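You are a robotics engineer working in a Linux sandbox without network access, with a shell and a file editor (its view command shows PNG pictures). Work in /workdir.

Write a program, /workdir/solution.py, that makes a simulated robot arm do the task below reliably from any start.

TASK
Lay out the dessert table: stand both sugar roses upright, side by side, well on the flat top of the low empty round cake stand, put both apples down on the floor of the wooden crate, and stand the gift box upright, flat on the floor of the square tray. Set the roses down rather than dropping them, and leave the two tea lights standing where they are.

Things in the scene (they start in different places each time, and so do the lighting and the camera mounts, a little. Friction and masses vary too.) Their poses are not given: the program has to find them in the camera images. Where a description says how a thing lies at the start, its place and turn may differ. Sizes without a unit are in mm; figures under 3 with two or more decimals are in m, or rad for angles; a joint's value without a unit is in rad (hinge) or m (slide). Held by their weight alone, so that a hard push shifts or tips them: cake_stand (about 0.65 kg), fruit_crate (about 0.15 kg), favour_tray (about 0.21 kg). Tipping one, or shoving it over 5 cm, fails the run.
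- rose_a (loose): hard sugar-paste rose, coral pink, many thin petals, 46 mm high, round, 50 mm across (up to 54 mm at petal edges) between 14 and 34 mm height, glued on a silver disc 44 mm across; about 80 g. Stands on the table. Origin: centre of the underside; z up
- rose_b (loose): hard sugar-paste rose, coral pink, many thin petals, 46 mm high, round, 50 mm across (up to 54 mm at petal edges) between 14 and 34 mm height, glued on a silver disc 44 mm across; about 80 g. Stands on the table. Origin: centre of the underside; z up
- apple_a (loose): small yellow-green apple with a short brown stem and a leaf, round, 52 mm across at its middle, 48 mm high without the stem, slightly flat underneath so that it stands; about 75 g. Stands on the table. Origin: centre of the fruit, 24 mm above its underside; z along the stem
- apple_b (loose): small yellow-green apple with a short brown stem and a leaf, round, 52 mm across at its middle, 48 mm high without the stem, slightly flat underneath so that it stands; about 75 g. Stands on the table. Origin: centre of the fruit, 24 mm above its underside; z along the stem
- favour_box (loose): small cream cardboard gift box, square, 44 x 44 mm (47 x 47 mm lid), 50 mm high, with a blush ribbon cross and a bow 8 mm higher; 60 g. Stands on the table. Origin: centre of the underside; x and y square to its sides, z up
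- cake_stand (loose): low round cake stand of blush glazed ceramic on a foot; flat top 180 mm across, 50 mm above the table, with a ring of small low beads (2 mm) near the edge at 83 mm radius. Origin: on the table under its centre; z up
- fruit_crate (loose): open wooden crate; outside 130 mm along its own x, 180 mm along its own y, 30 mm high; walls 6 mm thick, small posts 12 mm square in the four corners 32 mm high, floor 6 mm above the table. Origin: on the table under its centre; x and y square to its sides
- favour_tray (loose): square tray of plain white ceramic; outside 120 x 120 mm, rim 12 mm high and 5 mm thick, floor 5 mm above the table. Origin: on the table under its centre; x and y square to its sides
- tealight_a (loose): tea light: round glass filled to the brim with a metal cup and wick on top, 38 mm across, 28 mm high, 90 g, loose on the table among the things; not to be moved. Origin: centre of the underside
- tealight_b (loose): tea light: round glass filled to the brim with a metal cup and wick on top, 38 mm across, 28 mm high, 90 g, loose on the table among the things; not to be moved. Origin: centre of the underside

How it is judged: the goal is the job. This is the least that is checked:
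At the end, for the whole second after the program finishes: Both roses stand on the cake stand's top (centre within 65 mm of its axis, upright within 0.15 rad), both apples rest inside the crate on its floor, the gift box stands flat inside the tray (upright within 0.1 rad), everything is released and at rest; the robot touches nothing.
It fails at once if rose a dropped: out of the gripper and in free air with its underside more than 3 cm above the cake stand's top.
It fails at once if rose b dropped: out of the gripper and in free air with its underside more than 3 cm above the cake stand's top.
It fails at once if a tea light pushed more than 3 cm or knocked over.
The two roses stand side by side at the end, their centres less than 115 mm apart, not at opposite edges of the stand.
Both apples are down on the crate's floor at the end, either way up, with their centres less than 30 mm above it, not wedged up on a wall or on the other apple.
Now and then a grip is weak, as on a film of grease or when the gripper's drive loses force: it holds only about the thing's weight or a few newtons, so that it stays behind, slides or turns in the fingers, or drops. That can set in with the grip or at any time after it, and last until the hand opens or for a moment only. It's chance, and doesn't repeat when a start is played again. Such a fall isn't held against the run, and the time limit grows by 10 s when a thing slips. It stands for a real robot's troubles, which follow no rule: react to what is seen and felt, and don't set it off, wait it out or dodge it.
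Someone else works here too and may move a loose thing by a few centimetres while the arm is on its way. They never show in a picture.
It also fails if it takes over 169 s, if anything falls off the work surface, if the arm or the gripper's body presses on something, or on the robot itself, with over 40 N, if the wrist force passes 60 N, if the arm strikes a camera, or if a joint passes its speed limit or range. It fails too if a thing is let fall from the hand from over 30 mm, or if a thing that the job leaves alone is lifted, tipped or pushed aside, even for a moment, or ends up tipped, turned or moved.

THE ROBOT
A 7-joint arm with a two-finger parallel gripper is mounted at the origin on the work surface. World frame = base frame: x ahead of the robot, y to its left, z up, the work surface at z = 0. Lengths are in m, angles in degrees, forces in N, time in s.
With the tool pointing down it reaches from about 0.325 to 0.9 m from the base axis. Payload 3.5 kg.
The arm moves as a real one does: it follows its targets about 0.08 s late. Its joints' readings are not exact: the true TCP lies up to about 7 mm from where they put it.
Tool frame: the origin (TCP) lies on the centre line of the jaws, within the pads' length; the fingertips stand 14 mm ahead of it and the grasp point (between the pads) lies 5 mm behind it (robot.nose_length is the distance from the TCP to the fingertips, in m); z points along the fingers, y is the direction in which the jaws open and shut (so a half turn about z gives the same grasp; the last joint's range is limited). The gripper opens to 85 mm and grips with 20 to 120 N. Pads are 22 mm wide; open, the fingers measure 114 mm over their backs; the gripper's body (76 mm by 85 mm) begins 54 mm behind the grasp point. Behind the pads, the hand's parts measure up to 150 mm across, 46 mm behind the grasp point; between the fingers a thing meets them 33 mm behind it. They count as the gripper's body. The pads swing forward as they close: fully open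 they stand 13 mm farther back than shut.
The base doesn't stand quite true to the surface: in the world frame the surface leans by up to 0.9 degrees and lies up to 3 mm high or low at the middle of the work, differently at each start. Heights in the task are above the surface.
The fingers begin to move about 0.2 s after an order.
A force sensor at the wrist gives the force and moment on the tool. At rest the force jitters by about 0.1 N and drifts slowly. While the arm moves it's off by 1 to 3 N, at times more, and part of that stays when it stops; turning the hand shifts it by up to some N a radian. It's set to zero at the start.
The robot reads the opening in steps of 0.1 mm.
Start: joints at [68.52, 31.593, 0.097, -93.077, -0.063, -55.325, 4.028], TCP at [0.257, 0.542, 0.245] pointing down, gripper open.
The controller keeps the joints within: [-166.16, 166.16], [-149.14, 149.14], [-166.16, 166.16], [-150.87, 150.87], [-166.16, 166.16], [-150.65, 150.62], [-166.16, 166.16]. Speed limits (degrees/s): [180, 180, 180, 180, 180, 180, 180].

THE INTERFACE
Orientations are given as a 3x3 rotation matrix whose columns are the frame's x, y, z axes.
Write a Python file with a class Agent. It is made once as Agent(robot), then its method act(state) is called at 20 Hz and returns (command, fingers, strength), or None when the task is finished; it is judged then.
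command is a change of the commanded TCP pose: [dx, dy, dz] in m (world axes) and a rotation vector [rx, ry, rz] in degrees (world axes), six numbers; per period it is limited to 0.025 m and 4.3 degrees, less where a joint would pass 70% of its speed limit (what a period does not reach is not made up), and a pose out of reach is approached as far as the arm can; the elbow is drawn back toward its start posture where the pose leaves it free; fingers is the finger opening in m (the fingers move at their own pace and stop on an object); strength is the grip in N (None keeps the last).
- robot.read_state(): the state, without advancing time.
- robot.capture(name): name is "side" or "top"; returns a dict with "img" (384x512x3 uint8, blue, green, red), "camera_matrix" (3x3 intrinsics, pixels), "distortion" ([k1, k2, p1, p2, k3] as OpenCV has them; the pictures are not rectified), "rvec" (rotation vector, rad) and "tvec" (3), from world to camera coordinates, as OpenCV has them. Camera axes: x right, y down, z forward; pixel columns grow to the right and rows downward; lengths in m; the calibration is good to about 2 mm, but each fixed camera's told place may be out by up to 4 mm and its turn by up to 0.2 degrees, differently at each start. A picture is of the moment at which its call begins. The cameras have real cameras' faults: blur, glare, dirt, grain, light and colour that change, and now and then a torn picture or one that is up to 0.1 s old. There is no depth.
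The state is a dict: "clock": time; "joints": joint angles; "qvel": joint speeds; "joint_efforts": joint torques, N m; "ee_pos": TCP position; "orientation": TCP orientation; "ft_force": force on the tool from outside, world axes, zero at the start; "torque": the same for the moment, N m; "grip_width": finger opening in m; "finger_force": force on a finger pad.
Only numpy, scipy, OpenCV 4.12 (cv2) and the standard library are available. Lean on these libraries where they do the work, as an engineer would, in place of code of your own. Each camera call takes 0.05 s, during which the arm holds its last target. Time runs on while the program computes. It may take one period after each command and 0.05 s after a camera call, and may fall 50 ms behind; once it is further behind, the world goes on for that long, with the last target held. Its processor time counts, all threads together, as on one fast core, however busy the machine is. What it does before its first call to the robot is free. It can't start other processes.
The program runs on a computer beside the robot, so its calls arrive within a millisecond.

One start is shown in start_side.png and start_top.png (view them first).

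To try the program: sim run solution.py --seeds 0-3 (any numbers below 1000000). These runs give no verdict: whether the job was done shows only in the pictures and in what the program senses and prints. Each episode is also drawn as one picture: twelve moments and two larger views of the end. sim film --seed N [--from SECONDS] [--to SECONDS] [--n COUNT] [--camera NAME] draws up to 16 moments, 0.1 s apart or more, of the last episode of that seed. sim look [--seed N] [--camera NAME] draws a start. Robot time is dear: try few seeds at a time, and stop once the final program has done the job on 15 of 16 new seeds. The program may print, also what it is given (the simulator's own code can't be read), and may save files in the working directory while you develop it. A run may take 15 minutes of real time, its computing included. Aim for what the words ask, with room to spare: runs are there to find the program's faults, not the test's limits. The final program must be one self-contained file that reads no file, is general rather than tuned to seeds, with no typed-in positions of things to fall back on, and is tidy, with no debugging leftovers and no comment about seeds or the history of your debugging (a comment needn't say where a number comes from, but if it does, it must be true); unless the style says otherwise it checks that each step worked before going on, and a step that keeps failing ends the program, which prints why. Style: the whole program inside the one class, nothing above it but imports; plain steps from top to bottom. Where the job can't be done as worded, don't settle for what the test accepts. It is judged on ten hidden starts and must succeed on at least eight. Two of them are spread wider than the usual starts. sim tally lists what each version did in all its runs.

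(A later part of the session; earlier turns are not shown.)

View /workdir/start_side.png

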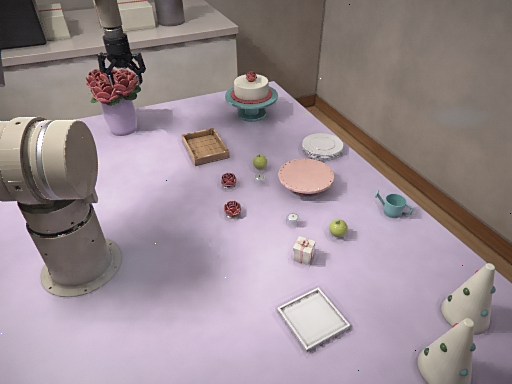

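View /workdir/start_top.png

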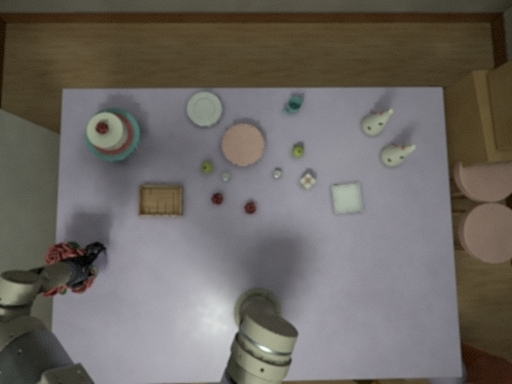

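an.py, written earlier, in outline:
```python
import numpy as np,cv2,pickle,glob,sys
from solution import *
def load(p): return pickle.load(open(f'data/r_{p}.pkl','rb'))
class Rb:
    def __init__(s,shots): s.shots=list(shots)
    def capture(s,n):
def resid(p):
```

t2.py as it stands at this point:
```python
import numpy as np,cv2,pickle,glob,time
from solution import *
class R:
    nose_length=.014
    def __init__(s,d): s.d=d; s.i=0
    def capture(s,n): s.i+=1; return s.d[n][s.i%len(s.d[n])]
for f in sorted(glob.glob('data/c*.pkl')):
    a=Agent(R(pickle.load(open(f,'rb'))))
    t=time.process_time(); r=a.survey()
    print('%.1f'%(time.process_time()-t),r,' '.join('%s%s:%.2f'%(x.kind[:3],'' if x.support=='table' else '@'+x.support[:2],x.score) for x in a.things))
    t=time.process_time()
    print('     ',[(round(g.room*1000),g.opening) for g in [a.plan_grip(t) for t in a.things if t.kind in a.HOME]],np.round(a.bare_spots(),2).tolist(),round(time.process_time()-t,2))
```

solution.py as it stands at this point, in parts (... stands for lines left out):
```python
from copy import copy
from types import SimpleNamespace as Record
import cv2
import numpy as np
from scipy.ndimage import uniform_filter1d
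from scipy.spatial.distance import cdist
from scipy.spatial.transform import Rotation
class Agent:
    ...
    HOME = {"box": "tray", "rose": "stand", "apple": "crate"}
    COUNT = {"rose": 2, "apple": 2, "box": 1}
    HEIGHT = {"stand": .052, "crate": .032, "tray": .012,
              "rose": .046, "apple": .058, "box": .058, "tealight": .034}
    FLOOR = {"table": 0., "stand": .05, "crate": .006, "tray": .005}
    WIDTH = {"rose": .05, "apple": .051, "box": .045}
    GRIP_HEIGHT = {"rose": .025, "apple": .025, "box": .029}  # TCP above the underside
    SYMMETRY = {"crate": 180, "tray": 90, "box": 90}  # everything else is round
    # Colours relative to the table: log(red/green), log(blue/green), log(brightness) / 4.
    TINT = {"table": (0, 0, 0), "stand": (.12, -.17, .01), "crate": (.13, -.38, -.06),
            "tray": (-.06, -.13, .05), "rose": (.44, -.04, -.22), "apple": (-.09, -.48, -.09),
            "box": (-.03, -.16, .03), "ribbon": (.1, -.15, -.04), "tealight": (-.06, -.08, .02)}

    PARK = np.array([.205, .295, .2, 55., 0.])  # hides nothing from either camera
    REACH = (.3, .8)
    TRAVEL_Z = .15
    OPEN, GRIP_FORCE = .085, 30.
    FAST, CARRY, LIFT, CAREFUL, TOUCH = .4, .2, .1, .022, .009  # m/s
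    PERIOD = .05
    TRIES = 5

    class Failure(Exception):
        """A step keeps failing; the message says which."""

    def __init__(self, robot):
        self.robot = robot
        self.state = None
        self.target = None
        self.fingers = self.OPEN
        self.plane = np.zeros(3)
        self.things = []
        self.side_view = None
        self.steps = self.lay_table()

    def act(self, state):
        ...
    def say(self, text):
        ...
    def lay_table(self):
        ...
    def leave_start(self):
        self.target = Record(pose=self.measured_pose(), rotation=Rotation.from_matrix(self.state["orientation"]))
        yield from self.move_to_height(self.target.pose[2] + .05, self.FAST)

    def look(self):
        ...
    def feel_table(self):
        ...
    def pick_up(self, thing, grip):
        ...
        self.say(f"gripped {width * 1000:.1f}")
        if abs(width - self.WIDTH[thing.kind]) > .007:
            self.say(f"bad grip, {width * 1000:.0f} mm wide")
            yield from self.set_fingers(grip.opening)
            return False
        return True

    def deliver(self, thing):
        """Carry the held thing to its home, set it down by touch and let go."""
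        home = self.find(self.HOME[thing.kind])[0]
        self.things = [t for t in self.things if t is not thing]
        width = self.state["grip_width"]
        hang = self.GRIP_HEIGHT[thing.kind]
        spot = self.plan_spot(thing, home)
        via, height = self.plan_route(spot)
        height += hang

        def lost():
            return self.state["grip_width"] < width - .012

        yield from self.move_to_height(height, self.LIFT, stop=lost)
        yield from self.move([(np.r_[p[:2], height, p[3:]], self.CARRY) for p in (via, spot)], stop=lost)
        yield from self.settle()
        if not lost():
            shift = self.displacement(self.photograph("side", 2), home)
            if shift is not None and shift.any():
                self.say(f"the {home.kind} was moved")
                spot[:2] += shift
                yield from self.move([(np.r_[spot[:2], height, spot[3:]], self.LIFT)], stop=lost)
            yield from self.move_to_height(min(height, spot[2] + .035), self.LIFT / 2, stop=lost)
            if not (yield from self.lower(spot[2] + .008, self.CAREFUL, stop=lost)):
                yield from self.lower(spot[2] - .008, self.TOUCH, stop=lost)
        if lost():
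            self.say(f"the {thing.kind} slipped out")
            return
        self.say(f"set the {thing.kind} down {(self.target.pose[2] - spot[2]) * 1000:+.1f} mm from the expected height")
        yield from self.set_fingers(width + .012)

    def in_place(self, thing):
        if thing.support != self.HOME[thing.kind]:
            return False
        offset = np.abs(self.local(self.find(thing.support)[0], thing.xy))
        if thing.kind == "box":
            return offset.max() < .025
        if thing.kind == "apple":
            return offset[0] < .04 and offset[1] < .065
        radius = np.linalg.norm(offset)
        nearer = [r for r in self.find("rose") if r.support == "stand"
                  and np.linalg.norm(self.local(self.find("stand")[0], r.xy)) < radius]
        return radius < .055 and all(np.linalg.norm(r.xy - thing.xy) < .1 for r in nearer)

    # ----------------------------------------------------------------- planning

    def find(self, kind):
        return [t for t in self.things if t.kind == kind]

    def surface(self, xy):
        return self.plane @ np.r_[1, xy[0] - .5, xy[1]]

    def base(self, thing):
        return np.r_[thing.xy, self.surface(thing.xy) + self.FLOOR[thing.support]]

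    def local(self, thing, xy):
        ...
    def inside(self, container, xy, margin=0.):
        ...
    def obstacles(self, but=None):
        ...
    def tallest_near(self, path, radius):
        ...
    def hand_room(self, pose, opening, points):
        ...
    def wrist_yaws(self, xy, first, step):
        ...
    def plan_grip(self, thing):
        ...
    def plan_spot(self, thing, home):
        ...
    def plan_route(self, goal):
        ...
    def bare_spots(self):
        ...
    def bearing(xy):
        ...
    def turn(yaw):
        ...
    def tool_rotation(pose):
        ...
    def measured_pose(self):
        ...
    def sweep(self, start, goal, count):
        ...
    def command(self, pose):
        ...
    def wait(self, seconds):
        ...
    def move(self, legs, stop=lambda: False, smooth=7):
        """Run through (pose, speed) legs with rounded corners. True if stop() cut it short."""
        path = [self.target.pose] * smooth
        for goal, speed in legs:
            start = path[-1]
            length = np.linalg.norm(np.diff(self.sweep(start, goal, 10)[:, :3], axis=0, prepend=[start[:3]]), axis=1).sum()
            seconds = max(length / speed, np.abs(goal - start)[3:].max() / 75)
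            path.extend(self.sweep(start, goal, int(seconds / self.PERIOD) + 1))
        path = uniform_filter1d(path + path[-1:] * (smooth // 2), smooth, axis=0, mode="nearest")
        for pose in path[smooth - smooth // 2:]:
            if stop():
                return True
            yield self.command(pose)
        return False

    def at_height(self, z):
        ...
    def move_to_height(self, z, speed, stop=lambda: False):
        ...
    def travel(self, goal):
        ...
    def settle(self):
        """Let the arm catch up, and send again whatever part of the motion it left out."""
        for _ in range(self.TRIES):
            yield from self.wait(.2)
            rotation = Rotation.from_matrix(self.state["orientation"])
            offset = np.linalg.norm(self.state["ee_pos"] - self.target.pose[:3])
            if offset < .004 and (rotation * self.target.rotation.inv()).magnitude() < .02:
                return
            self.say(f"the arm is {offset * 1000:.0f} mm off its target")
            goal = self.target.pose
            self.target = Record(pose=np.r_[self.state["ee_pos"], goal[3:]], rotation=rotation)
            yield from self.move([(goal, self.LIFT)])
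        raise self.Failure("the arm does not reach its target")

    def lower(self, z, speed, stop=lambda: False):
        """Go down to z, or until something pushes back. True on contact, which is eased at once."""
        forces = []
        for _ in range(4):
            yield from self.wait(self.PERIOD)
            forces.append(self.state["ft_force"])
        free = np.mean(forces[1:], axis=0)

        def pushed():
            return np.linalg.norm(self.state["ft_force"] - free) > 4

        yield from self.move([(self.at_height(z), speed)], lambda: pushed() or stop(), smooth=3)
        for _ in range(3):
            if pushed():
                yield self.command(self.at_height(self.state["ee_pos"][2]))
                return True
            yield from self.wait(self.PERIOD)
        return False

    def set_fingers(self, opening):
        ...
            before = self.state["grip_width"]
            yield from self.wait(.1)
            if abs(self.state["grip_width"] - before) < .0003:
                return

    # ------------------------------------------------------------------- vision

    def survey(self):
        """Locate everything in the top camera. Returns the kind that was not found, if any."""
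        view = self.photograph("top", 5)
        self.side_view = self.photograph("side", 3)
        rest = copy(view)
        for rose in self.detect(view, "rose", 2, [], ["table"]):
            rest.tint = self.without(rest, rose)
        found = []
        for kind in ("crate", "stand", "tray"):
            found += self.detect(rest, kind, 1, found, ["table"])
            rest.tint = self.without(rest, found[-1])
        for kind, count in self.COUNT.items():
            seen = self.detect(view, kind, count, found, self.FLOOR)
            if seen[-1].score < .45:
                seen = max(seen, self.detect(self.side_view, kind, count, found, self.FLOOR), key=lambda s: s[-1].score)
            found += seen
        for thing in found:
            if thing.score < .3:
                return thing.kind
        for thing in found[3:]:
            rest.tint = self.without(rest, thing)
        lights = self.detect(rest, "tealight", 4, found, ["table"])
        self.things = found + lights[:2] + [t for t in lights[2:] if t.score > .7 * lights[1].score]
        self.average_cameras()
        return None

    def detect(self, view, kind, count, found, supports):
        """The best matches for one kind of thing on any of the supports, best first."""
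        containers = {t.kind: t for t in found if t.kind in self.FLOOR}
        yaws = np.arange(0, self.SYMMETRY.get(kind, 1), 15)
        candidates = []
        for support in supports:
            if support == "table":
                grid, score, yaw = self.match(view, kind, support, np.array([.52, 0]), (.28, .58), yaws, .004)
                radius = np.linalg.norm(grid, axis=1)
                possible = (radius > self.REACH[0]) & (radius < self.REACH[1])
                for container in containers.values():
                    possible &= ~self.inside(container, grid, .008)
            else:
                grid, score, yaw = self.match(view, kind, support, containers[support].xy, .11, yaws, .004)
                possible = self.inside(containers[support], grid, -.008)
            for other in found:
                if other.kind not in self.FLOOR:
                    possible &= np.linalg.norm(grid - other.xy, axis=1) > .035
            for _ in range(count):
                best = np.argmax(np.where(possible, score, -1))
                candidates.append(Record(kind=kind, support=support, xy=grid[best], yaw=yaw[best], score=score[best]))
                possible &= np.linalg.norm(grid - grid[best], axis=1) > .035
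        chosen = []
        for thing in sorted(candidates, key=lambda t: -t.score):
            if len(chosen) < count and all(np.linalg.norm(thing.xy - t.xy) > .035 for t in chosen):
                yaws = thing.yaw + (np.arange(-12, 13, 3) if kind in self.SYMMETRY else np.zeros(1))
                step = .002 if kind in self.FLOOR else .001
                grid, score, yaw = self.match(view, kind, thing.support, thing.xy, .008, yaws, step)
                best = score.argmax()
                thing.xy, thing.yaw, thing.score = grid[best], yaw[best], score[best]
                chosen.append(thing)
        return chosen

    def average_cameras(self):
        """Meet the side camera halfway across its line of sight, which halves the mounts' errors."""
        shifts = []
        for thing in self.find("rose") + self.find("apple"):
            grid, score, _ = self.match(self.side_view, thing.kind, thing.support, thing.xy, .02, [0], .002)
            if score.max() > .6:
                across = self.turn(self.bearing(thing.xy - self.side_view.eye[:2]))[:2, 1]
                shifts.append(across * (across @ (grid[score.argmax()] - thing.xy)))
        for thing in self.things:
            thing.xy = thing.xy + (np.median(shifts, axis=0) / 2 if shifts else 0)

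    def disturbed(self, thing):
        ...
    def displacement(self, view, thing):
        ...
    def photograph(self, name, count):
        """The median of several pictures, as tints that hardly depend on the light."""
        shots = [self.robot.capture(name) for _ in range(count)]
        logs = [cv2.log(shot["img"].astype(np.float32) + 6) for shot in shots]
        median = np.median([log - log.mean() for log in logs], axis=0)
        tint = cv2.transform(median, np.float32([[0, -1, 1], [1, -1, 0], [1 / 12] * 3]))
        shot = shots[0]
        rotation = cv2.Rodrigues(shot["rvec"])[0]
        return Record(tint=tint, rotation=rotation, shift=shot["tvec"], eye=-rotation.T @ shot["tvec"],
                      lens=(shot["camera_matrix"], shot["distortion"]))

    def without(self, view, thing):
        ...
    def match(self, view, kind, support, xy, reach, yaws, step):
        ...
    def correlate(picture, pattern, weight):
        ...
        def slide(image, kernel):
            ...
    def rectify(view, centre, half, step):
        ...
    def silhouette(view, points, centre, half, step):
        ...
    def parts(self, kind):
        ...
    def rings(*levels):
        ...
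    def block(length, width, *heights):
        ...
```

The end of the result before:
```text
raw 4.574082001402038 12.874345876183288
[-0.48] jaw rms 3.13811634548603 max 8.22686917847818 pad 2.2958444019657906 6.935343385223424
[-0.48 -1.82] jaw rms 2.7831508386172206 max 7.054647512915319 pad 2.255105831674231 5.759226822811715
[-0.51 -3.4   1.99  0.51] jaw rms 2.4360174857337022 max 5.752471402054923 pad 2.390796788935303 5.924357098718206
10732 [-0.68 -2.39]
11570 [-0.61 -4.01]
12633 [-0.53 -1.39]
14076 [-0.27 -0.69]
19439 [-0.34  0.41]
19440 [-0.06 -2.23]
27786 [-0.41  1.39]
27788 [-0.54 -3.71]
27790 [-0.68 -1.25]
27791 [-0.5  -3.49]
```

```bash
cd /workdir; cat > an4.py <<'E'
from an import *
from collections import defaultdict
from multiprocessing import Pool
cv2.setNumThreads(1)
def one(f):
    out=[]
    p=f[7:-4]; log,shots,ev=load(p); sv=[x for x in ev if x[1]=='survey']
    for nx in (sv[1],sv[-1]):
        a=Agent(Rb([s for s in shots if s[0]==nx[0]])); a.plane=nx[3]
        top=a.photograph('top',5); T=[Record(**t) for t in nx[2]]
        for k,n in a.COUNT.items():
            prev=[t for t in T if t.kind in a.FLOOR or t.kind in list(a.COUNT)[:list(a.COUNT).index(k)]]
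            for sup in a.FLOOR:
                for c in a.detect(top,k,n+1,prev,[sup]):
                    near=min(T,key=lambda t:np.linalg.norm(t.xy-c.xy)); d=np.linalg.norm(near.xy-c.xy)
                    near=[t.kind for t in T if t.kind not in a.FLOOR and np.linalg.norm(t.xy-c.xy)<.02]
                    out.append(((k,sup,near[0] if near else '-'),c.score))
        for t in T:
            if t.kind=='box' and t.support=='table': out.append((('tealight','table','box'),a.match(top,'tealight','table',t.xy,.012,[0],.002)[1].max()))
    return out
D=defaultdict(list)
for o in Pool(4).map(one,sorted(glob.glob('data/r_*.pkl'))):
    for k,s in o: D[k].append(s)
for k in sorted(D): print(k,len(D[k]),np.round([min(D[k]),np.median(D[k]),max(D[k])],2))
E
python3 an4.py
```

```text
('apple', 'crate', '-') 33 [0.03 0.11 0.16]
('apple', 'crate', 'apple') 20 [0.55 0.73 0.8 ]
('apple', 'stand', '-') 59 [0.09 0.13 0.17]
('apple', 'table', '-') 11 [0.05 0.13 0.19]
('apple', 'table', 'apple') 20 [0.87 0.89 0.9 ]
('apple', 'table', 'box') 10 [0.4  0.44 0.5 ]
('apple', 'table', 'tealight') 19 [0.12 0.3  0.37]
('apple', 'tray', '-') 60 [0.17 0.25 0.35]
('box', 'crate', '-') 38 [0.02 0.16 0.38]
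('box', 'stand', '-') 38 [-0.01  0.18  0.32]
('box', 'table', '-') 3 [0.23 0.25 0.27]
('box', 'table', 'box') 10 [0.68 0.8  0.88]
('box', 'table', 'tealight') 26 [0.12 0.24 0.33]
('box', 'tray', '-') 30 [0.1  0.14 0.35]
('box', 'tray', 'box') 10 [0.43 0.56 0.68]
('rose', 'crate', '-') 59 [-0.01  0.08  0.28]
('rose', 'stand', '-') 39 [0.04 0.07 0.14]
('rose', 'stand', 'rose') 20 [0.8  0.83 0.86]
('rose', 'table', '-') 37 [0.05 0.1  0.38]
('rose', 'table', 'box') 3 [0.11 0.11 0.15]
('rose', 'table', 'rose') 20 [0.64 0.88 0.9 ]
('rose', 'tray', '-') 48 [-0.02  0.04  0.16]
('rose', 'tray', 'box') 11 [0.14 0.2  0.22]
('tealight', 'table', 'box') 10 [0.29 0.31 0.36]
```

```bash
cd /workdir; python3 - <<'E'
s=open('solution.py').read()
def rep(a,b):
    global s
    assert s.count(a)==1,a
    s=s.replace(a,b)
def between(a,b,new):
    global s
    i=s.index(a); j=s.index(b,i); s=s[:i]+new+s[j:]
rep('''    REACH = (.3, .8)
''','''    REACH = (.3, .8)
    ARM_SKEW = -.5  # degrees about the base from where the joints put the TCP to where the cameras see it
''')
rep('''self.target.pose[2] + .05, self.FAST)
''','''self.target.pose[2] + .05, self.FAST)
        yield from self.settle()
''')
rep('''rotation = cv2.Rodrigues(shot["rvec"])[0]''','''rotation = cv2.Rodrigues(shot["rvec"])[0] @ self.turn(self.ARM_SKEW)''')
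rep('''            length = np.linalg.norm(np.diff(self.sweep(start, goal, 10)[:, :3], axis=0, prepend=[start[:3]]), axis=1).sum()
            seconds = max(length / speed,''','''            strides = np.linalg.norm(np.diff(self.sweep(start, goal, 20)[:, :3], axis=0), axis=1)
            seconds = max(20 * strides.max() / speed,''')
rep('= .4, .2, .1, .022, .009','= .45, .2, .1, .022, .009')
rep('''            if offset < .004 and (rotation * self.target.rotation.inv()).magnitude() < .02:
                return
            self.say(f"the arm is {offset * 1000:.0f} mm off its target")
''','''            if offset < .003 and (rotation * self.target.rotation.inv()).magnitude() < .015:
                return
            self.say(f"the arm is {offset * 1000:.0f} mm off its target")
''')
between('    def survey(self):','    def average_cameras','''    def survey(self):
        """Locate everything, chiefly in the top camera. Returns the kind that was not found, if any."""
        view = self.photograph("top", 5)
        self.side_view = self.photograph("side", 3)
        rest = copy(view)
        for rose in self.detect(view, {"rose": 2}, [], ["table"]):
            rest.tint = self.without(rest, rose)
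        containers = []
        for kind in ("crate", "stand", "tray"):
            containers += self.detect(rest, {kind: 1}, containers, ["table"])
            rest.tint = self.without(rest, containers[-1])
        goods = [t for t in self.detect(view, self.COUNT, containers, self.FLOOR) if t.score > self.SURE]
        unseen = {kind: count - sum(t.kind == kind for t in goods) for kind, count in self.COUNT.items()}
        goods += self.detect(self.side_view, unseen, containers + goods, self.FLOOR)
        for thing in containers + goods:
            if thing.score < (.35 if thing.kind in self.FLOOR else self.SURE):
                return thing.kind
        for thing in goods:
            rest.tint = self.without(rest, thing)
        lights = self.detect(rest, {"tealight": 4}, containers + goods, ["table"])
        self.things = containers + goods + [t for t in lights if t.score > .7 * lights[1].score]
        self.average_cameras()
        return None

    def detect(self, view, counts, found, supports):
        """The best matches for so many things of each kind, no two in the same place, best first."""
        candidates = [thing for kind, count in counts.items() if count for support in supports
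                      for thing in self.candidates(view, kind, count + 1, found, support)]
        chosen = []
        for thing in sorted(candidates, key=lambda t: -t.score):
            wanted = sum(t.kind == thing.kind for t in chosen) < counts[thing.kind]
            if wanted and all(np.linalg.norm(thing.xy - t.xy) > .035 for t in chosen):
                yaws = thing.yaw + (np.arange(-12, 13, 3) if thing.kind in self.SYMMETRY else np.zeros(1))
                step = .002 if thing.kind in self.FLOOR else .001
                grid, score, yaw = self.match(view, thing.kind, thing.support, thing.xy, .008, yaws, step)
                best = score.argmax()
                thing.xy, thing.yaw = grid[best], yaw[best]
                chosen.append(thing)
        return chosen

    def candidates(self, view, kind, count, found, support):
        """The likeliest places for one kind of thing on one support."""
        containers = {t.kind: t for t in found if t.kind in self.FLOOR}
        yaws = np.arange(0, self.SYMMETRY.get(kind, 1), 15)
        if support == "table":
            grid, score, yaw = self.match(view, kind, support, np.array([.52, 0]), (.28, .58), yaws, .004)
            radius = np.linalg.norm(grid, axis=1)
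            possible = (radius > self.REACH[0]) & (radius < self.REACH[1])
            for container in containers.values():
                possible &= ~self.inside(container, grid, .008)
        else:
            grid, score, yaw = self.match(view, kind, support, containers[support].xy, .11, yaws, .004)
            possible = self.inside(containers[support], grid, -.008)
        if support in self.served and support == self.HOME.get(kind):
            score += .15  # expected there, and fainter against its container than against the table
        for other in found:
            if other.kind not in self.FLOOR:
                possible &= np.linalg.norm(grid - other.xy, axis=1) > .035
        for _ in range(count):
            best = np.argmax(np.where(possible, score, -1))
            yield Record(kind=kind, support=support, xy=grid[best], yaw=yaw[best], score=score[best])
            possible &= np.linalg.norm(grid - grid[best], axis=1) > .035

''')
rep('''    TRIES = 5
''','''    TRIES = 5
    SURE = .47  # least match score for a thing that is to be handled
''')
rep('''        self.side_view = None
''','''        self.served = set()
        self.side_view = None
''')
between('    def deliver(self','    def in_place','''    def deliver(self, thing):
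        """Carry the held thing to its home, or put it down early if the grip weakens."""
        home = self.find(self.HOME[thing.kind])[0]
        self.things = [t for t in self.things if t is not thing]
        self.served.add(home.kind)
        width = self.state["grip_width"]
        hang = self.GRIP_HEIGHT[thing.kind]
        picked_z = self.target.pose[2]
        spot = self.plan_spot(thing, home)
        via, clearance = self.plan_route(spot)
        height = clearance + hang

        def lost():
            return self.state["grip_width"] < width - .012

        def weak():
            return self.state["finger_force"] < self.GRIP_FORCE / 3 or self.state["grip_width"] < width - .002

        def must_stop():
            xy = self.target.pose[:2]
            return lost() or weak() and self.tallest_near([xy], .075) <= self.surface(xy)

        if (yield from self.move_to_height(height, self.LIFT, stop=weak)):
            self.say(f"the grip on the {thing.kind} is weak")
            yield from self.set_down(picked_z, width, lost)
            return
        if (yield from self.move([(np.r_[p[:2], height, p[3:]], self.CARRY) for p in (via, spot)], stop=must_stop)):
            self.say(f"the grip on the {thing.kind} gave way")
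            yield from self.set_down(self.surface(self.target.pose) + hang, width, lost)
            return
        yield from self.settle()
        shift = self.displacement(self.photograph("side", 2), home)
        if shift is not None and shift.any() and not lost():
            self.say(f"the {home.kind} was moved")
            spot[:2] += shift
            yield from self.move([(np.r_[spot[:2], height, spot[3:]], self.LIFT)], stop=lost)
        yield from self.set_down(spot[2], width, lost)

    def set_down(self, z, width, lost):
        """Lower the load until it touches, which should be at TCP height z, and let go."""
        for level, speed in ((z + .035, self.LIFT / 2), (z + .008, self.CAREFUL), (z - .008, self.TOUCH)):
            if level < self.target.pose[2] and not lost() and (yield from self.lower(level, speed, stop=lost)):
                break
        if lost():
            self.say("it slipped out")
            return
        self.say(f"set the thing down {(self.target.pose[2] - z) * 1000:+.1f} mm from the expected height")
        yield from self.set_fingers(width + .014)

''')
rep('> .007:','> .005:')
rep('''        for _ in range(3):
            if pushed():
                yield self.command(self.at_height(self.state["ee_pos"][2]))
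                return True
            yield from self.wait(self.PERIOD)
''','''        for _ in range(3):
            if pushed():
                yield self.command(self.at_height(self.state["ee_pos"][2]))
                return True
            yield from self.wait(self.PERIOD)
''')
open('solution.py','w').write(s)
E
cat > drop.py <<'E'

_B2=Agent
class Agent(_B2):
    dropped=None; at=None
    def deliver(s,thing):
        s.dropped=s.dropped or []
        if s.dropped.count(thing.kind)<1:
            s.dropped.append(thing.kind); s.at=s.state['clock']+1.3+np.random.default_rng().random()*1.2; s.w=s.state['grip_width']
        yield from super().deliver(thing)
        s.at=None
    def act(s,st):
        r=super().act(st)
        if r and s.at and s.at<st['clock']<s.at+.12: 
            print('DROP',st['ee_pos'].round(3)); return r[0],s.w+.003,r[2]
        return r
E
python3 t2.py | grep None; cat solution.py hook.py drop.py > dev.py; sim run dev.py --seeds 10-11 > o.txt; grep -v -e ' vis .* \[0. 0.\]' -e 'table at' o.txt | cut -c1-260
```

```text
1.7 None cra:0.67 sta:0.87 tra:0.85 app:0.88 app:0.88 ros:0.88 box:0.84 ros:0.66 tea:0.80 tea:0.79
1.4 None cra:0.83 sta:0.86 tra:0.84 ros:0.89 app:0.89 app:0.88 ros:0.86 box:0.84 tea:0.89 tea:0.73
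1.7 None cra:0.79 sta:0.74 tra:0.77 app:0.85 app:0.84 ros:0.79 ros:0.78 box:0.53 tea:0.72 tea:0.63
1.6 None cra:0.88 sta:0.58 tra:0.86 app:0.88 ros:0.86 app:0.83 box:0.80 ros:0.75 tea:0.79 tea:0.78
1.6 None cra:0.81 sta:0.79 tra:0.84 app:0.87 ros:0.86 ros:0.86 app:0.84 box:0.79 tea:0.70 tea:0.60
1.6 None cra:0.84 sta:0.84 tra:0.75 ros:0.90 app:0.88 app:0.86 ros:0.86 box:0.79 tea:0.65 tea:0.62
1.6 None cra:0.87 sta:0.86 tra:0.85 app:0.89 app:0.89 ros:0.88 ros:0.88 box:0.85 tea:0.90 tea:0.68
1.5 None cra:0.87 sta:0.86 tra:0.83 ros:0.88 ros:0.88 app:0.88 app:0.87 box:0.81 tea:0.71 tea:0.71
1.2 None cra:0.76 sta:0.76 tra:0.88 ros:0.88 ros:0.88 app:0.88 app:0.87 box:0.75 tea:0.72 tea:0.72
1.1 None cra:0.85 sta:0.83 tra:0.86 ros:0.90 app:0.89 ros:0.88 app:0.87 box:0.83 tea:0.87 tea:0.83
1.2 None cra:0.84 sta:0.80 tra:0.86 ros:0.89 ros:0.88 app:0.88 app:0.88 box:0.81 tea:0.76 tea:0.72
1.4 None cra:0.83 sta:0.86 tra:0.87 app:0.90 ros:0.90 ros:0.88 app:0.87 box:0.83 tea:0.83 tea:0.80
1.4 None cra:0.85 sta:0.71 tra:0.88 ros:0.89 ros:0.89 app:0.88 app:0.87 box:0.73 tea:0.78 tea:0.72
1.1 None cra:0.81 sta:0.85 tra:0.83 app:0.88 app:0.87 ros:0.86 ros:0.86 box:0.79 tea:0.69 tea:0.66
1.2 None cra:0.85 sta:0.81 tra:0.81 app:0.88 app:0.88 ros:0.87 ros:0.87 box:0.77 tea:0.79 tea:0.76
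seed 10: ran (133.15 s, 4.05 s of it while the program computed)
  peaks (forces smoothed over 0.04 s; joint_speed as a share of its limit): {'wrist_N': 22.85, 'joint_speed': 0.34}
  printed:
      1.7    survey 1.3s None cra:0.82 sta:0.84 tra:0.85 ros:0.89 app:0.89 app:0.87 ros:0.87 box:0.79 tea:0.88 tea:0.75
     19.4    survey 1.6s None cra:0.83 sta:0.84 tra:0.85 ros:0.90 app:0.89 ros:0.87 app:0.87 box:0.78 tea:0.88 tea:0.75
     19.4 s  picking the apple at [0.561 0.223] yaw 10, 40 mm of room
     26.3 s  gripped 49.8
    DROP [0.636 0.058 0.105]
    DROP [0.638 0.049 0.105]
    DROP [0.641 0.04  0.105]
     29.1 s  the grip on the apple gave way
     29.1 s  it slipped out
     31.4    survey 1.6s None cra:0.83 sta:0.84 tra:0.85 ros:0.90 app:0.89 app:0.89 ros:0.88 box:0.78 tea:0.81 tea:0.74
     31.4 s  picking the box at [0.631 0.301] yaw 21, 76 mm of room
     38.2 s  gripped 43.6
    DROP [0.506 0.283 0.067]
    DROP [0.496 0.282 0.067]
     41.0 s  set the thing down +27.6 mm from the expected height
     43.1    survey 1.7s None cra:0.83 sta:0.84 tra:0.69 ros:0.90 app:0.89 app:0.89 ros:0.87 box@tr:0.71 tea:0.82 tea:0.74
     43.1 s  picking the rose at [ 0.531 -0.241] yaw 30, 32 mm of room
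     50.9 s  gripped 49.0
    DROP [ 0.599 -0.191  0.105]
    DROP [ 0.606 -0.185  0.105]
    DROP [ 0.613 -0.179  0.105]
     53.2 s  the grip on the rose gave way
     53.2 s  it slipped out
     55.7    survey 1.5s None cra:0.83 sta:0.84 tra:0.69 ros:0.89 app:0.89 app:0.89 ros:0.87 box@tr:0.71 tea:0.81 tea:0.74
     55.7 s  picking the rose at [ 0.652 -0.166] yaw -10, 30 mm of room
     63.5 s  gripped 48.9
     70.0 s  set the thing down -6.5 mm from the expected height
     72.8    survey 1.1s None cra:0.83 sta:0.84 tra:0.69 ros@st:1.00 app:0.89 app:0.89 ros:0.87 box@tr:0.70 tea:0.82 tea:0.74
     72.8 s  picking the apple at [ 0.57  -0.159] yaw 70, 31 mm of room
     80.1 s  gripped 49.8
     88.1 s  set the thing down +1.8 mm from the expected height
     92.4    survey 1.7s None cra:0.78 sta:0.84 tra:0.69 ros@st:1.00 app@cr:0.99 app:0.89 ros:0.87 box@tr:0.71 tea:0.81 tea:0.75
     92.4 s  picking the rose at [ 0.567 -0.002] yaw 70, 25 mm of room
    101.3 s  gripped 48.8
    108.7 s  set the thing down +0.8 mm from the expected height
    111.7    survey 1.6s None cra:0.78 sta:0.84 tra:0.69 ros@st:1.00 app@cr:0.99 ros@st:0.99 app:0.89 box@tr:0.71 tea:0.81 tea:0.74
    111.7 s  picking the apple at [ 0.591 -0.088] yaw -20, 16 mm of room
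    119.2 s  gripped 50.0
    127.1 s  set the thing down +1.3 mm from the expected height
    131.1    survey 1.1s None cra:0.75 sta:0.84 tra:0.69 ros@st:0.99 ros@st:0.98 app@cr:0.96 app@cr:0.93 box@tr:0.71 tea:0.87 tea:0.75
    131.1 s  finished: everything is in place
    saved 572
seed 11: stopped at 67.24 s: the force at the wrist passed 60 N (67.24 s, 1.91 s of it while the program computed)
  peaks (forces smoothed over 0.04 s; joint_speed as a share of its limit): {'wrist_N': 60.83, 'joint_speed': 0.34}
  printed:
      0.7 s  the arm is 6 mm off its target
      2.3    survey 1.9s None cra:0.78 sta:0.71 tra:0.76 app:0.85 app:0.85 ros:0.78 ros:0.77 box:0.52 tea:0.76 tea:0.71
     20.8    survey 1.9s None cra:0.79 sta:0.78 tra:0.79 app:0.85 app:0.84 ros:0.79 ros:0.77 box:0.57 tea:0.70 tea:0.64
     20.8 s  picking the apple at [ 0.628 -0.313] yaw 0, 51 mm of room
     29.1 s  gripped 49.7
    DROP [ 0.536 -0.445  0.078]
    DROP [ 0.531 -0.452  0.078]
     31.7 s  it slipped out
     35.4    survey 1.6s None cra:0.75 sta:0.80 tra:0.78 app:0.85 ros:0.79 ros:0.78 app@cr:0.77 box:0.67 tea:0.70 tea:0.66
     35.4 s  picking the apple at [0.514 0.226] yaw 0, 30 mm of room
     42.1 s  gripped 49.8
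     51.3 s  set the thing down +0.3 mm from the expected height
     55.3    survey 1.5s None cra:0.71 sta:0.70 tra:0.79 app@cr:0.95 ros:0.79 app@cr:0.78 ros:0.78 box:0.71 tea:0.76 tea:0.71
     55.3 s  picking the rose at [0.568 0.122] yaw 0, 46 mm of room
     61.7 s  gripped 48.8
    DROP [0.576 0.018 0.097]
    DROP [0.576 0.008 0.097]
     64.6 s  the arm is 4 mm off its target
     65.1 s  the arm is 4 mm off its target
     65.7 s  the arm is 3 mm off its target
     66.2 s  the arm is 3 mm off its target
seed 10 drawn, picture: /workdir/pics/film_31_10.png
seed 11 drawn, picture: /workdir/pics/film_31_11.png
2 run
```

View /workdir/pics/film_31_10.png

```bash
cd /workdir; sim film --seed 11 --from 63 --to 67.2 --n 12 --camera side; sim film --seed 10 --from 52.6 --to 54 --n 12 --camera side; sim film --seed 10 --from 28.4 --to 31 --n 12 --camera side
```

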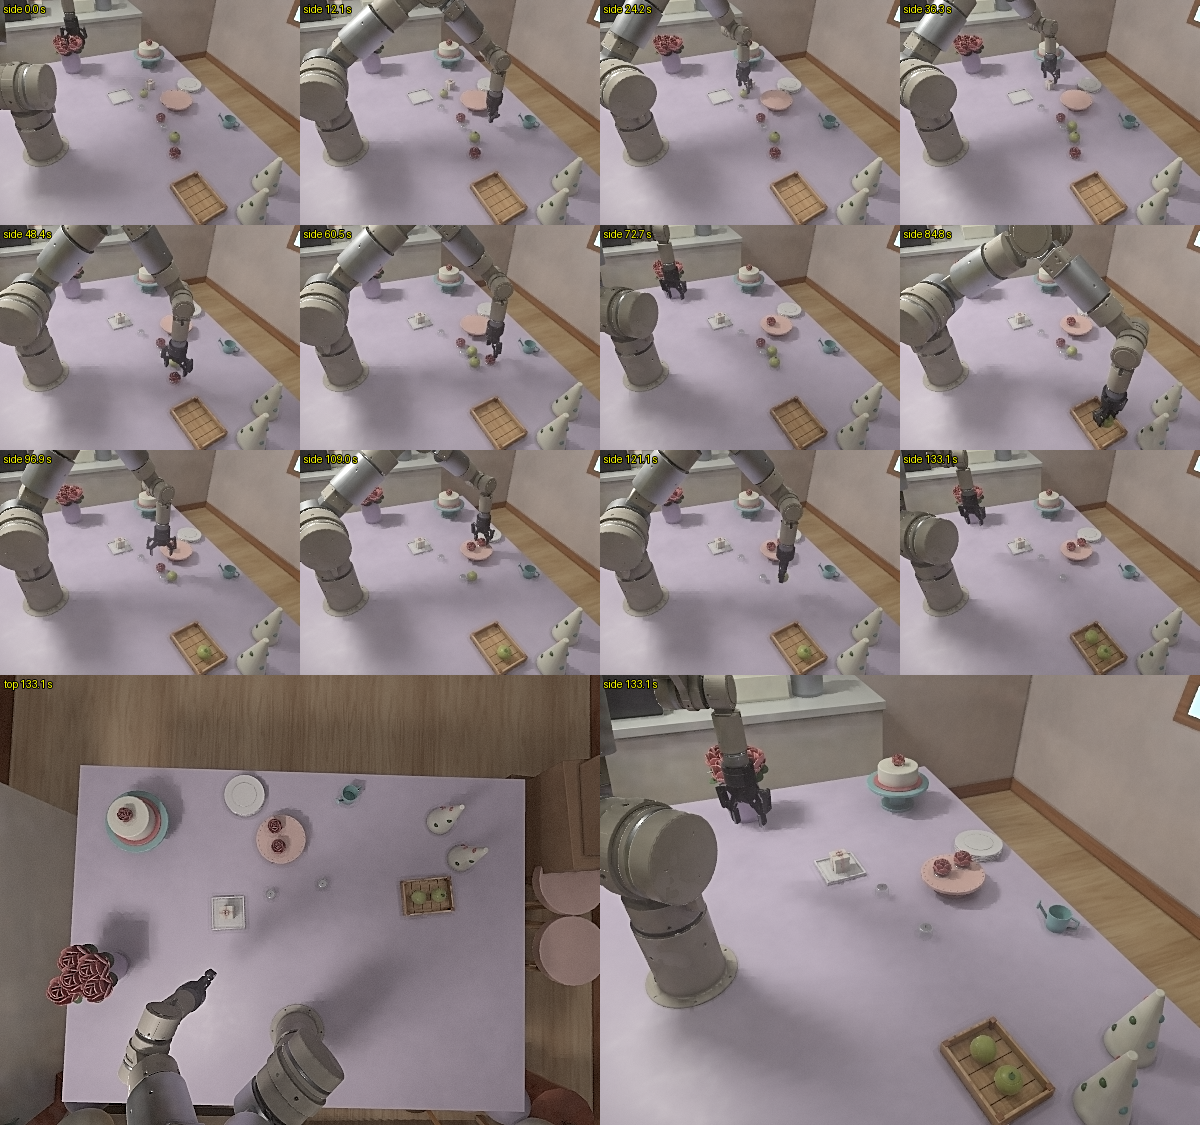

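```text
picture: /workdir/pics/part_0_11.png
picture: /workdir/pics/part_1_10.png
picture: /workdir/pics/part_2_10.png
```

View /workdir/pics/part_0_11.png

View /workdir/pics/part_1_10.png

```bash
cd /workdir; python3 - <<'E'
from an import *
log,shots,ev=load(572)
for a,b in ((28.5,29.2),(39.3,41.1),(52.7,53.3),(68.5,70.1)):
  print()
  for s in log:
    if a<s['clock']<b: print(round(s['clock'],2),s['ee_pos'].round(4),round(s['grip_width'],4),round(s['finger_force'],1),s['ft_force'].round(1))
sv=[x for x in ev if x[1]=='survey']
im=[]
for e in (sv[3],sv[4],sv[5],sv[-1]):
    im.append(np.hstack([crop(shots,e[0],c,t['xy'],.025+(t['support']=='stand')*.05,16,8) for t in e[2] if t['kind'] in('rose','box') for c in('top','side')]))
cv2.imwrite('a.png',np.vstack(im))
E
```

View /workdir/a.png

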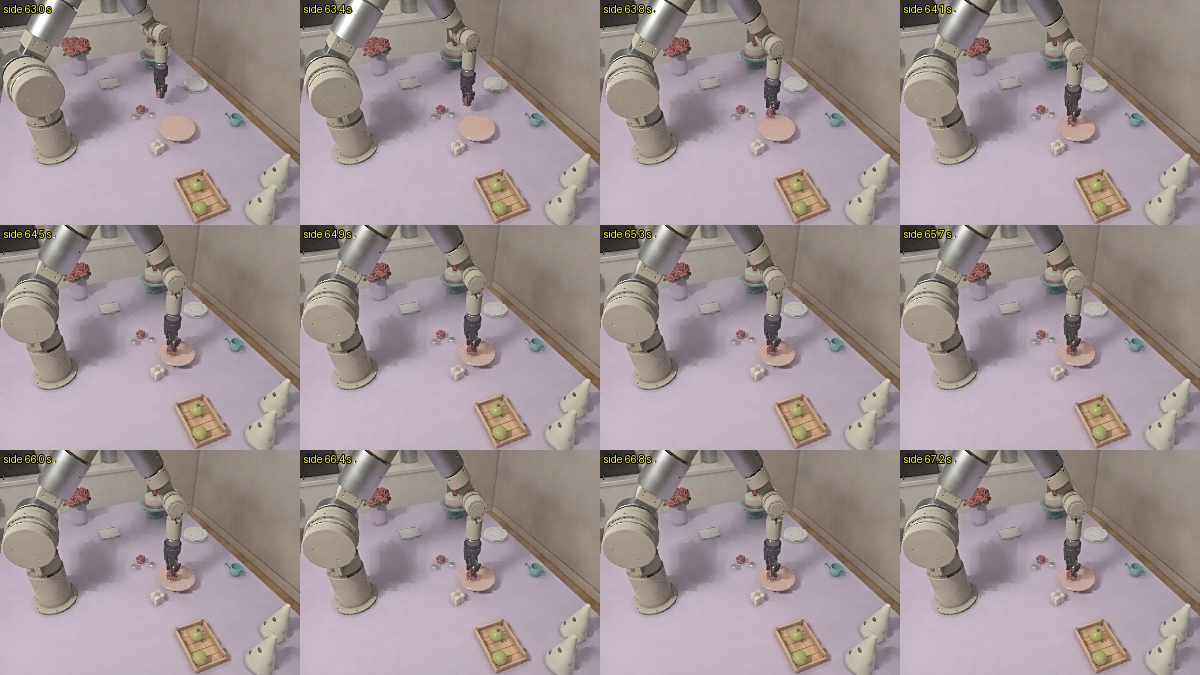

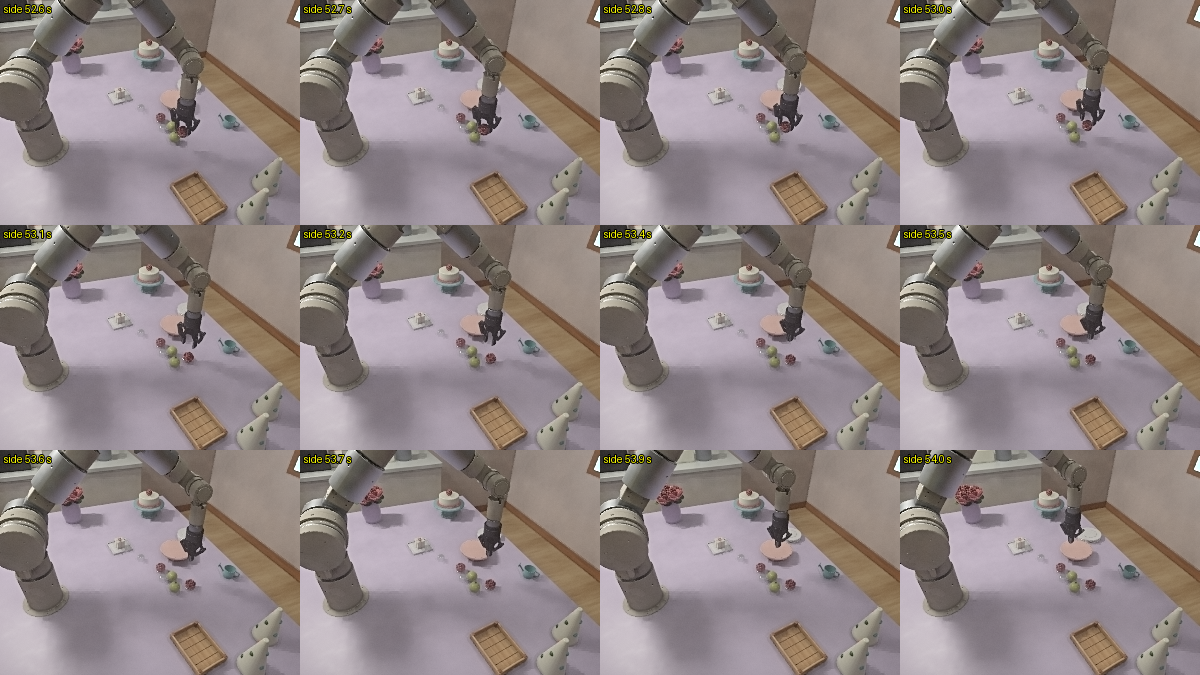

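```text

28.55 [0.6332 0.0673 0.1047] 0.0495 31.4 [ 0.9  0.4 -0.5]
28.6 [0.6358 0.0582 0.1047] 0.0495 31.4 [ 1.5 -0.4 -1.6]
28.65 [0.6384 0.0491 0.1047] 0.0495 31.4 [ 0.1  0.9 -2.1]
28.7 [0.6408 0.04   0.1047] 0.0495 31.4 [ 0.4  0.5 -1.7]
28.75 [0.6431 0.0308 0.1047] 0.0495 31.4 [-0.6 -1.  -1.1]
28.8 [0.6452 0.0215 0.1047] 0.0495 31.4 [ 1.1  0.1 -1.5]
28.85 [0.6473 0.0121 0.1047] 0.0526 0.0 [ 1.  -0.5 -0.4]
28.9 [0.6492 0.0027 0.1048] 0.0528 0.0 [1.3 0.2 1.2]
28.95 [ 0.651  -0.0067  0.1048] 0.0528 0.0 [0.2 0.2 0.2]
29.0 [ 0.6525 -0.0162  0.1048] 0.0469 0.0 [ 1.4  0.9 -0.3]
29.05 [ 0.654  -0.0257  0.1047] 0.0395 0.0 [ 1.6 -0.  -2. ]
29.1 [ 0.6553 -0.0353  0.1047] 0.032 0.0 [ 1.4 -0.  -1.9]
29.15 [ 0.6564 -0.045   0.1047] 0.0245 0.0 [ 1.6  0.5 -1. ]

39.34 [0.5889 0.2948 0.0661] 0.0436 32.0 [ 0.7 -0.  -2. ]
39.39 [0.5793 0.2938 0.0664] 0.0436 32.0 [-0.3  1.  -1.1]
39.44 [0.5701 0.2925 0.0666] 0.0436 32.0 [ 0.3 -0.3 -0.1]
39.49 [0.5609 0.2911 0.0668] 0.0436 32.0 [ 0.2  0.2 -0.1]
39.54 [0.5518 0.2896 0.0669] 0.0436 32.0 [ 0.1 -1.4  0.5]
39.59 [0.5426 0.2882 0.067 ] 0.0436 31.9 [ 0.2  0.2 -0.3]
39.64 [0.5334 0.2869 0.067 ] 0.0436 31.9 [-0.2  0.3 -2. ]
39.69 [0.5242 0.2856 0.0671] 0.0436 31.9 [-0.6  0.3 -0.8]
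39.74 [0.5149 0.2844 0.0672] 0.0436 31.9 [ 1.1 -0.5 -2.2]
39.79 [0.5057 0.2833 0.0672] 0.0436 31.9 [ 1.2 -0.6 -1.4]
39.84 [0.4964 0.2821 0.0673] 0.0436 31.9 [-1.   0.8 -1.5]
39.89 [0.4871 0.281  0.0673] 0.0436 31.9 [-0.8 -0.5 -1.2]
39.94 [0.4779 0.2799 0.0674] 0.0436 31.9 [-0.9  1.5 -1.2]
39.99 [0.4687 0.2785 0.0674] 0.0436 31.9 [-0.3  0.4 -0.3]
40.04 [0.4595 0.277  0.0675] 0.0464 0.0 [0.2 0.1 1.1]
40.09 [0.4508 0.2756 0.0677] 0.0466 0.4 [-1.3 -1.1  1.6]
40.14 [0.4437 0.2744 0.0679] 0.042 29.5 [ 0.1 -0.8  2.3]
40.19 [0.4381 0.2734 0.068 ] 0.0418 30.1 [-0.2  0.1  2. ]
40.24 [0.4339 0.2725 0.068 ] 0.0418 30.1 [-0.7  0.3  2.9]
40.29 [0.431  0.2717 0.0678] 0.0418 30.5 [1.  0.  3.4]
40.34 [0.4295 0.2712 0.0676] 0.0418 31.0 [0.7 0.9 4.6]
40.39 [0.4292 0.271  0.0675] 0.0418 31.3 [1.2 0.2 5.8]
40.44 [0.4295 0.2709 0.0674] 0.0418 31.2 [1.1 1.  5.2]
40.49 [0.4294 0.2709 0.0674] 0.0418 31.2 [1.2 0.6 4.9]
40.64 [0.4295 0.2708 0.0674] 0.0418 31.2 [1.  1.3 5.3]
40.69 [0.4295 0.2708 0.0674] 0.0418 31.2 [1.  1.7 5.5]
40.74 [0.4296 0.2707 0.0673] 0.0418 31.2 [0.9 1.4 5.6]
40.79 [0.4296 0.2707 0.0673] 0.0418 31.3 [1.1 1.2 5.7]
40.84 [0.4297 0.2707 0.0673] 0.0418 31.4 [1.1 1.6 6.1]
40.89 [0.4298 0.2707 0.0672] 0.0418 31.5 [1.3 0.9 6.7]
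40.94 [0.4301 0.2707 0.067 ] 0.0418 31.9 [1.2 1.2 9. ]
40.99 [0.4308 0.2708 0.0666] 0.0418 33.3 [ 1.2  1.5 17.5]
41.04 [0.4309 0.2709 0.0664] 0.0418 35.5 [-1.2  2.2 26.3]
41.09 [0.4307 0.2708 0.0666] 0.0418 33.6 [ 2.1  1.5 11.7]

52.73 [ 0.5994 -0.1911  0.1046] 0.049 31.1 [-0.6  0.4 -1.1]
52.77 [ 0.6061 -0.1853  0.1047] 0.049 31.1 [-1.1  1.  -1.3]
52.83 [ 0.6127 -0.1793  0.1047] 0.049 31.1 [ 0.3 -0.7 -1. ]
52.88 [ 0.6193 -0.1731  0.1048] 0.049 31.1 [-0.5 -1.   0.3]
52.92 [ 0.6258 -0.1669  0.1048] 0.049 31.1 [ 0.5 -0.8 -0.6]
52.98 [ 0.6323 -0.1605  0.1048] 0.0518 0.0 [ 0.9 -0.8 -0.5]
53.02 [ 0.6388 -0.1539  0.1049] 0.0521 0.0 [ 0.4  0.1 -1. ]
53.08 [ 0.6452 -0.1472  0.1049] 0.0521 0.0 [-1.  -0.  -0.9]
53.12 [ 0.6514 -0.1404  0.1049] 0.0461 0.0 [-1.   0.6  1.4]
53.17 [ 0.6576 -0.1333  0.1049] 0.0387 0.0 [-0.8  1.   0.2]
53.23 [ 0.6637 -0.1262  0.1048] 0.0312 0.0 [ 0.5 -0.2  0.7]
53.27 [ 0.6697 -0.1189  0.1047] 0.0237 0.0 [ 1.8 -1.3  0.8]

68.54 [0.6684 0.0912 0.0837] 0.0491 8.7 [ 0.5 -0.1 -0.8]
68.59 [0.6683 0.0912 0.0831] 0.0491 8.7 [ 0.4  0.2 -1. ]
68.64 [0.6682 0.0912 0.0825] 0.0491 8.7 [ 0.2  0.2 -0.8]
68.69 [0.6682 0.0912 0.0819] 0.0491 8.7 [ 0.3 -0.  -0.4]
68.74 [0.6682 0.0912 0.0814] 0.0491 8.7 [ 0.3  0.4 -0.5]
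68.79 [0.6682 0.0912 0.0809] 0.0491 8.7 [ 0.   0.1 -0.5]
68.84 [0.6682 0.0912 0.0805] 0.0491 8.7 [ 0.4  0.3 -0.2]
68.89 [0.6682 0.0912 0.08  ] 0.0491 8.7 [ 0.3  0.2 -0.6]
68.94 [0.6682 0.0912 0.0796] 0.0491 8.7 [ 0.5 -0.1 -0.5]
68.99 [0.6682 0.0912 0.0791] 0.0491 8.7 [-0.1  0.3 -0.7]
69.04 [0.6682 0.0911 0.0788] 0.0491 8.9 [-0.   0.1  1.2]
69.09 [0.6684 0.0911 0.0785] 0.0491 9.0 [0.2 0.1 1.4]
69.14 [0.6684 0.0911 0.0781] 0.0491 8.8 [ 0.  -0.1  0.9]
69.19 [0.6684 0.0911 0.0776] 0.0491 8.7 [-0.1 -0.3  1.2]
69.24 [0.6683 0.0911 0.0771] 0.0491 8.7 [ 0.2 -0.2  1. ]
69.29 [0.6683 0.0911 0.0766] 0.0491 8.7 [-0.  -0.2  0.8]
69.34 [0.6682 0.0911 0.0761] 0.0491 8.7 [-0.1 -0.1  0.9]
69.39 [0.6682 0.0911 0.0756] 0.0491 8.7 [ 0.1 -0.1  0.6]
69.44 [0.6682 0.0911 0.0751] 0.0491 8.7 [ 0.5 -0.4  0.9]
69.49 [0.6682 0.0912 0.0747] 0.0491 8.7 [0.2 0.1 1.3]
69.54 [0.6682 0.0912 0.0742] 0.0491 8.7 [ 0.2 -0.1  1.1]
69.59 [0.6682 0.0912 0.0738] 0.0491 8.7 [ 0.2 -0.   1.3]
69.64 [0.6681 0.0912 0.0733] 0.0491 8.7 [ 0.3 -0.2  1. ]
69.69 [0.6681 0.0912 0.0729] 0.0493 8.7 [ 0.2 -0.1  0.9]
69.74 [0.6681 0.0912 0.0724] 0.0493 8.7 [ 0.8 -0.2  1.3]
69.79 [0.6681 0.0912 0.072 ] 0.0493 8.7 [ 0.6 -0.2  0.9]
69.84 [0.6681 0.0912 0.0715] 0.0493 8.7 [ 0.  -0.3  0.6]
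69.89 [0.6681 0.0912 0.0711] 0.0493 8.7 [-0.1 -0.   1.2]
69.94 [0.6682 0.0912 0.0709] 0.0488 32.5 [-2.   0.1  6.3]
69.99 [0.6687 0.0912 0.0708] 0.0488 32.9 [-0.7  0.2  8.7]
70.04 [0.6687 0.0913 0.0709] 0.0488 32.4 [-0.2  0.3  4.4]
70.09 [0.6687 0.0913 0.0709] 0.0488 32.6 [-0.4 -0.1  5. ]
```

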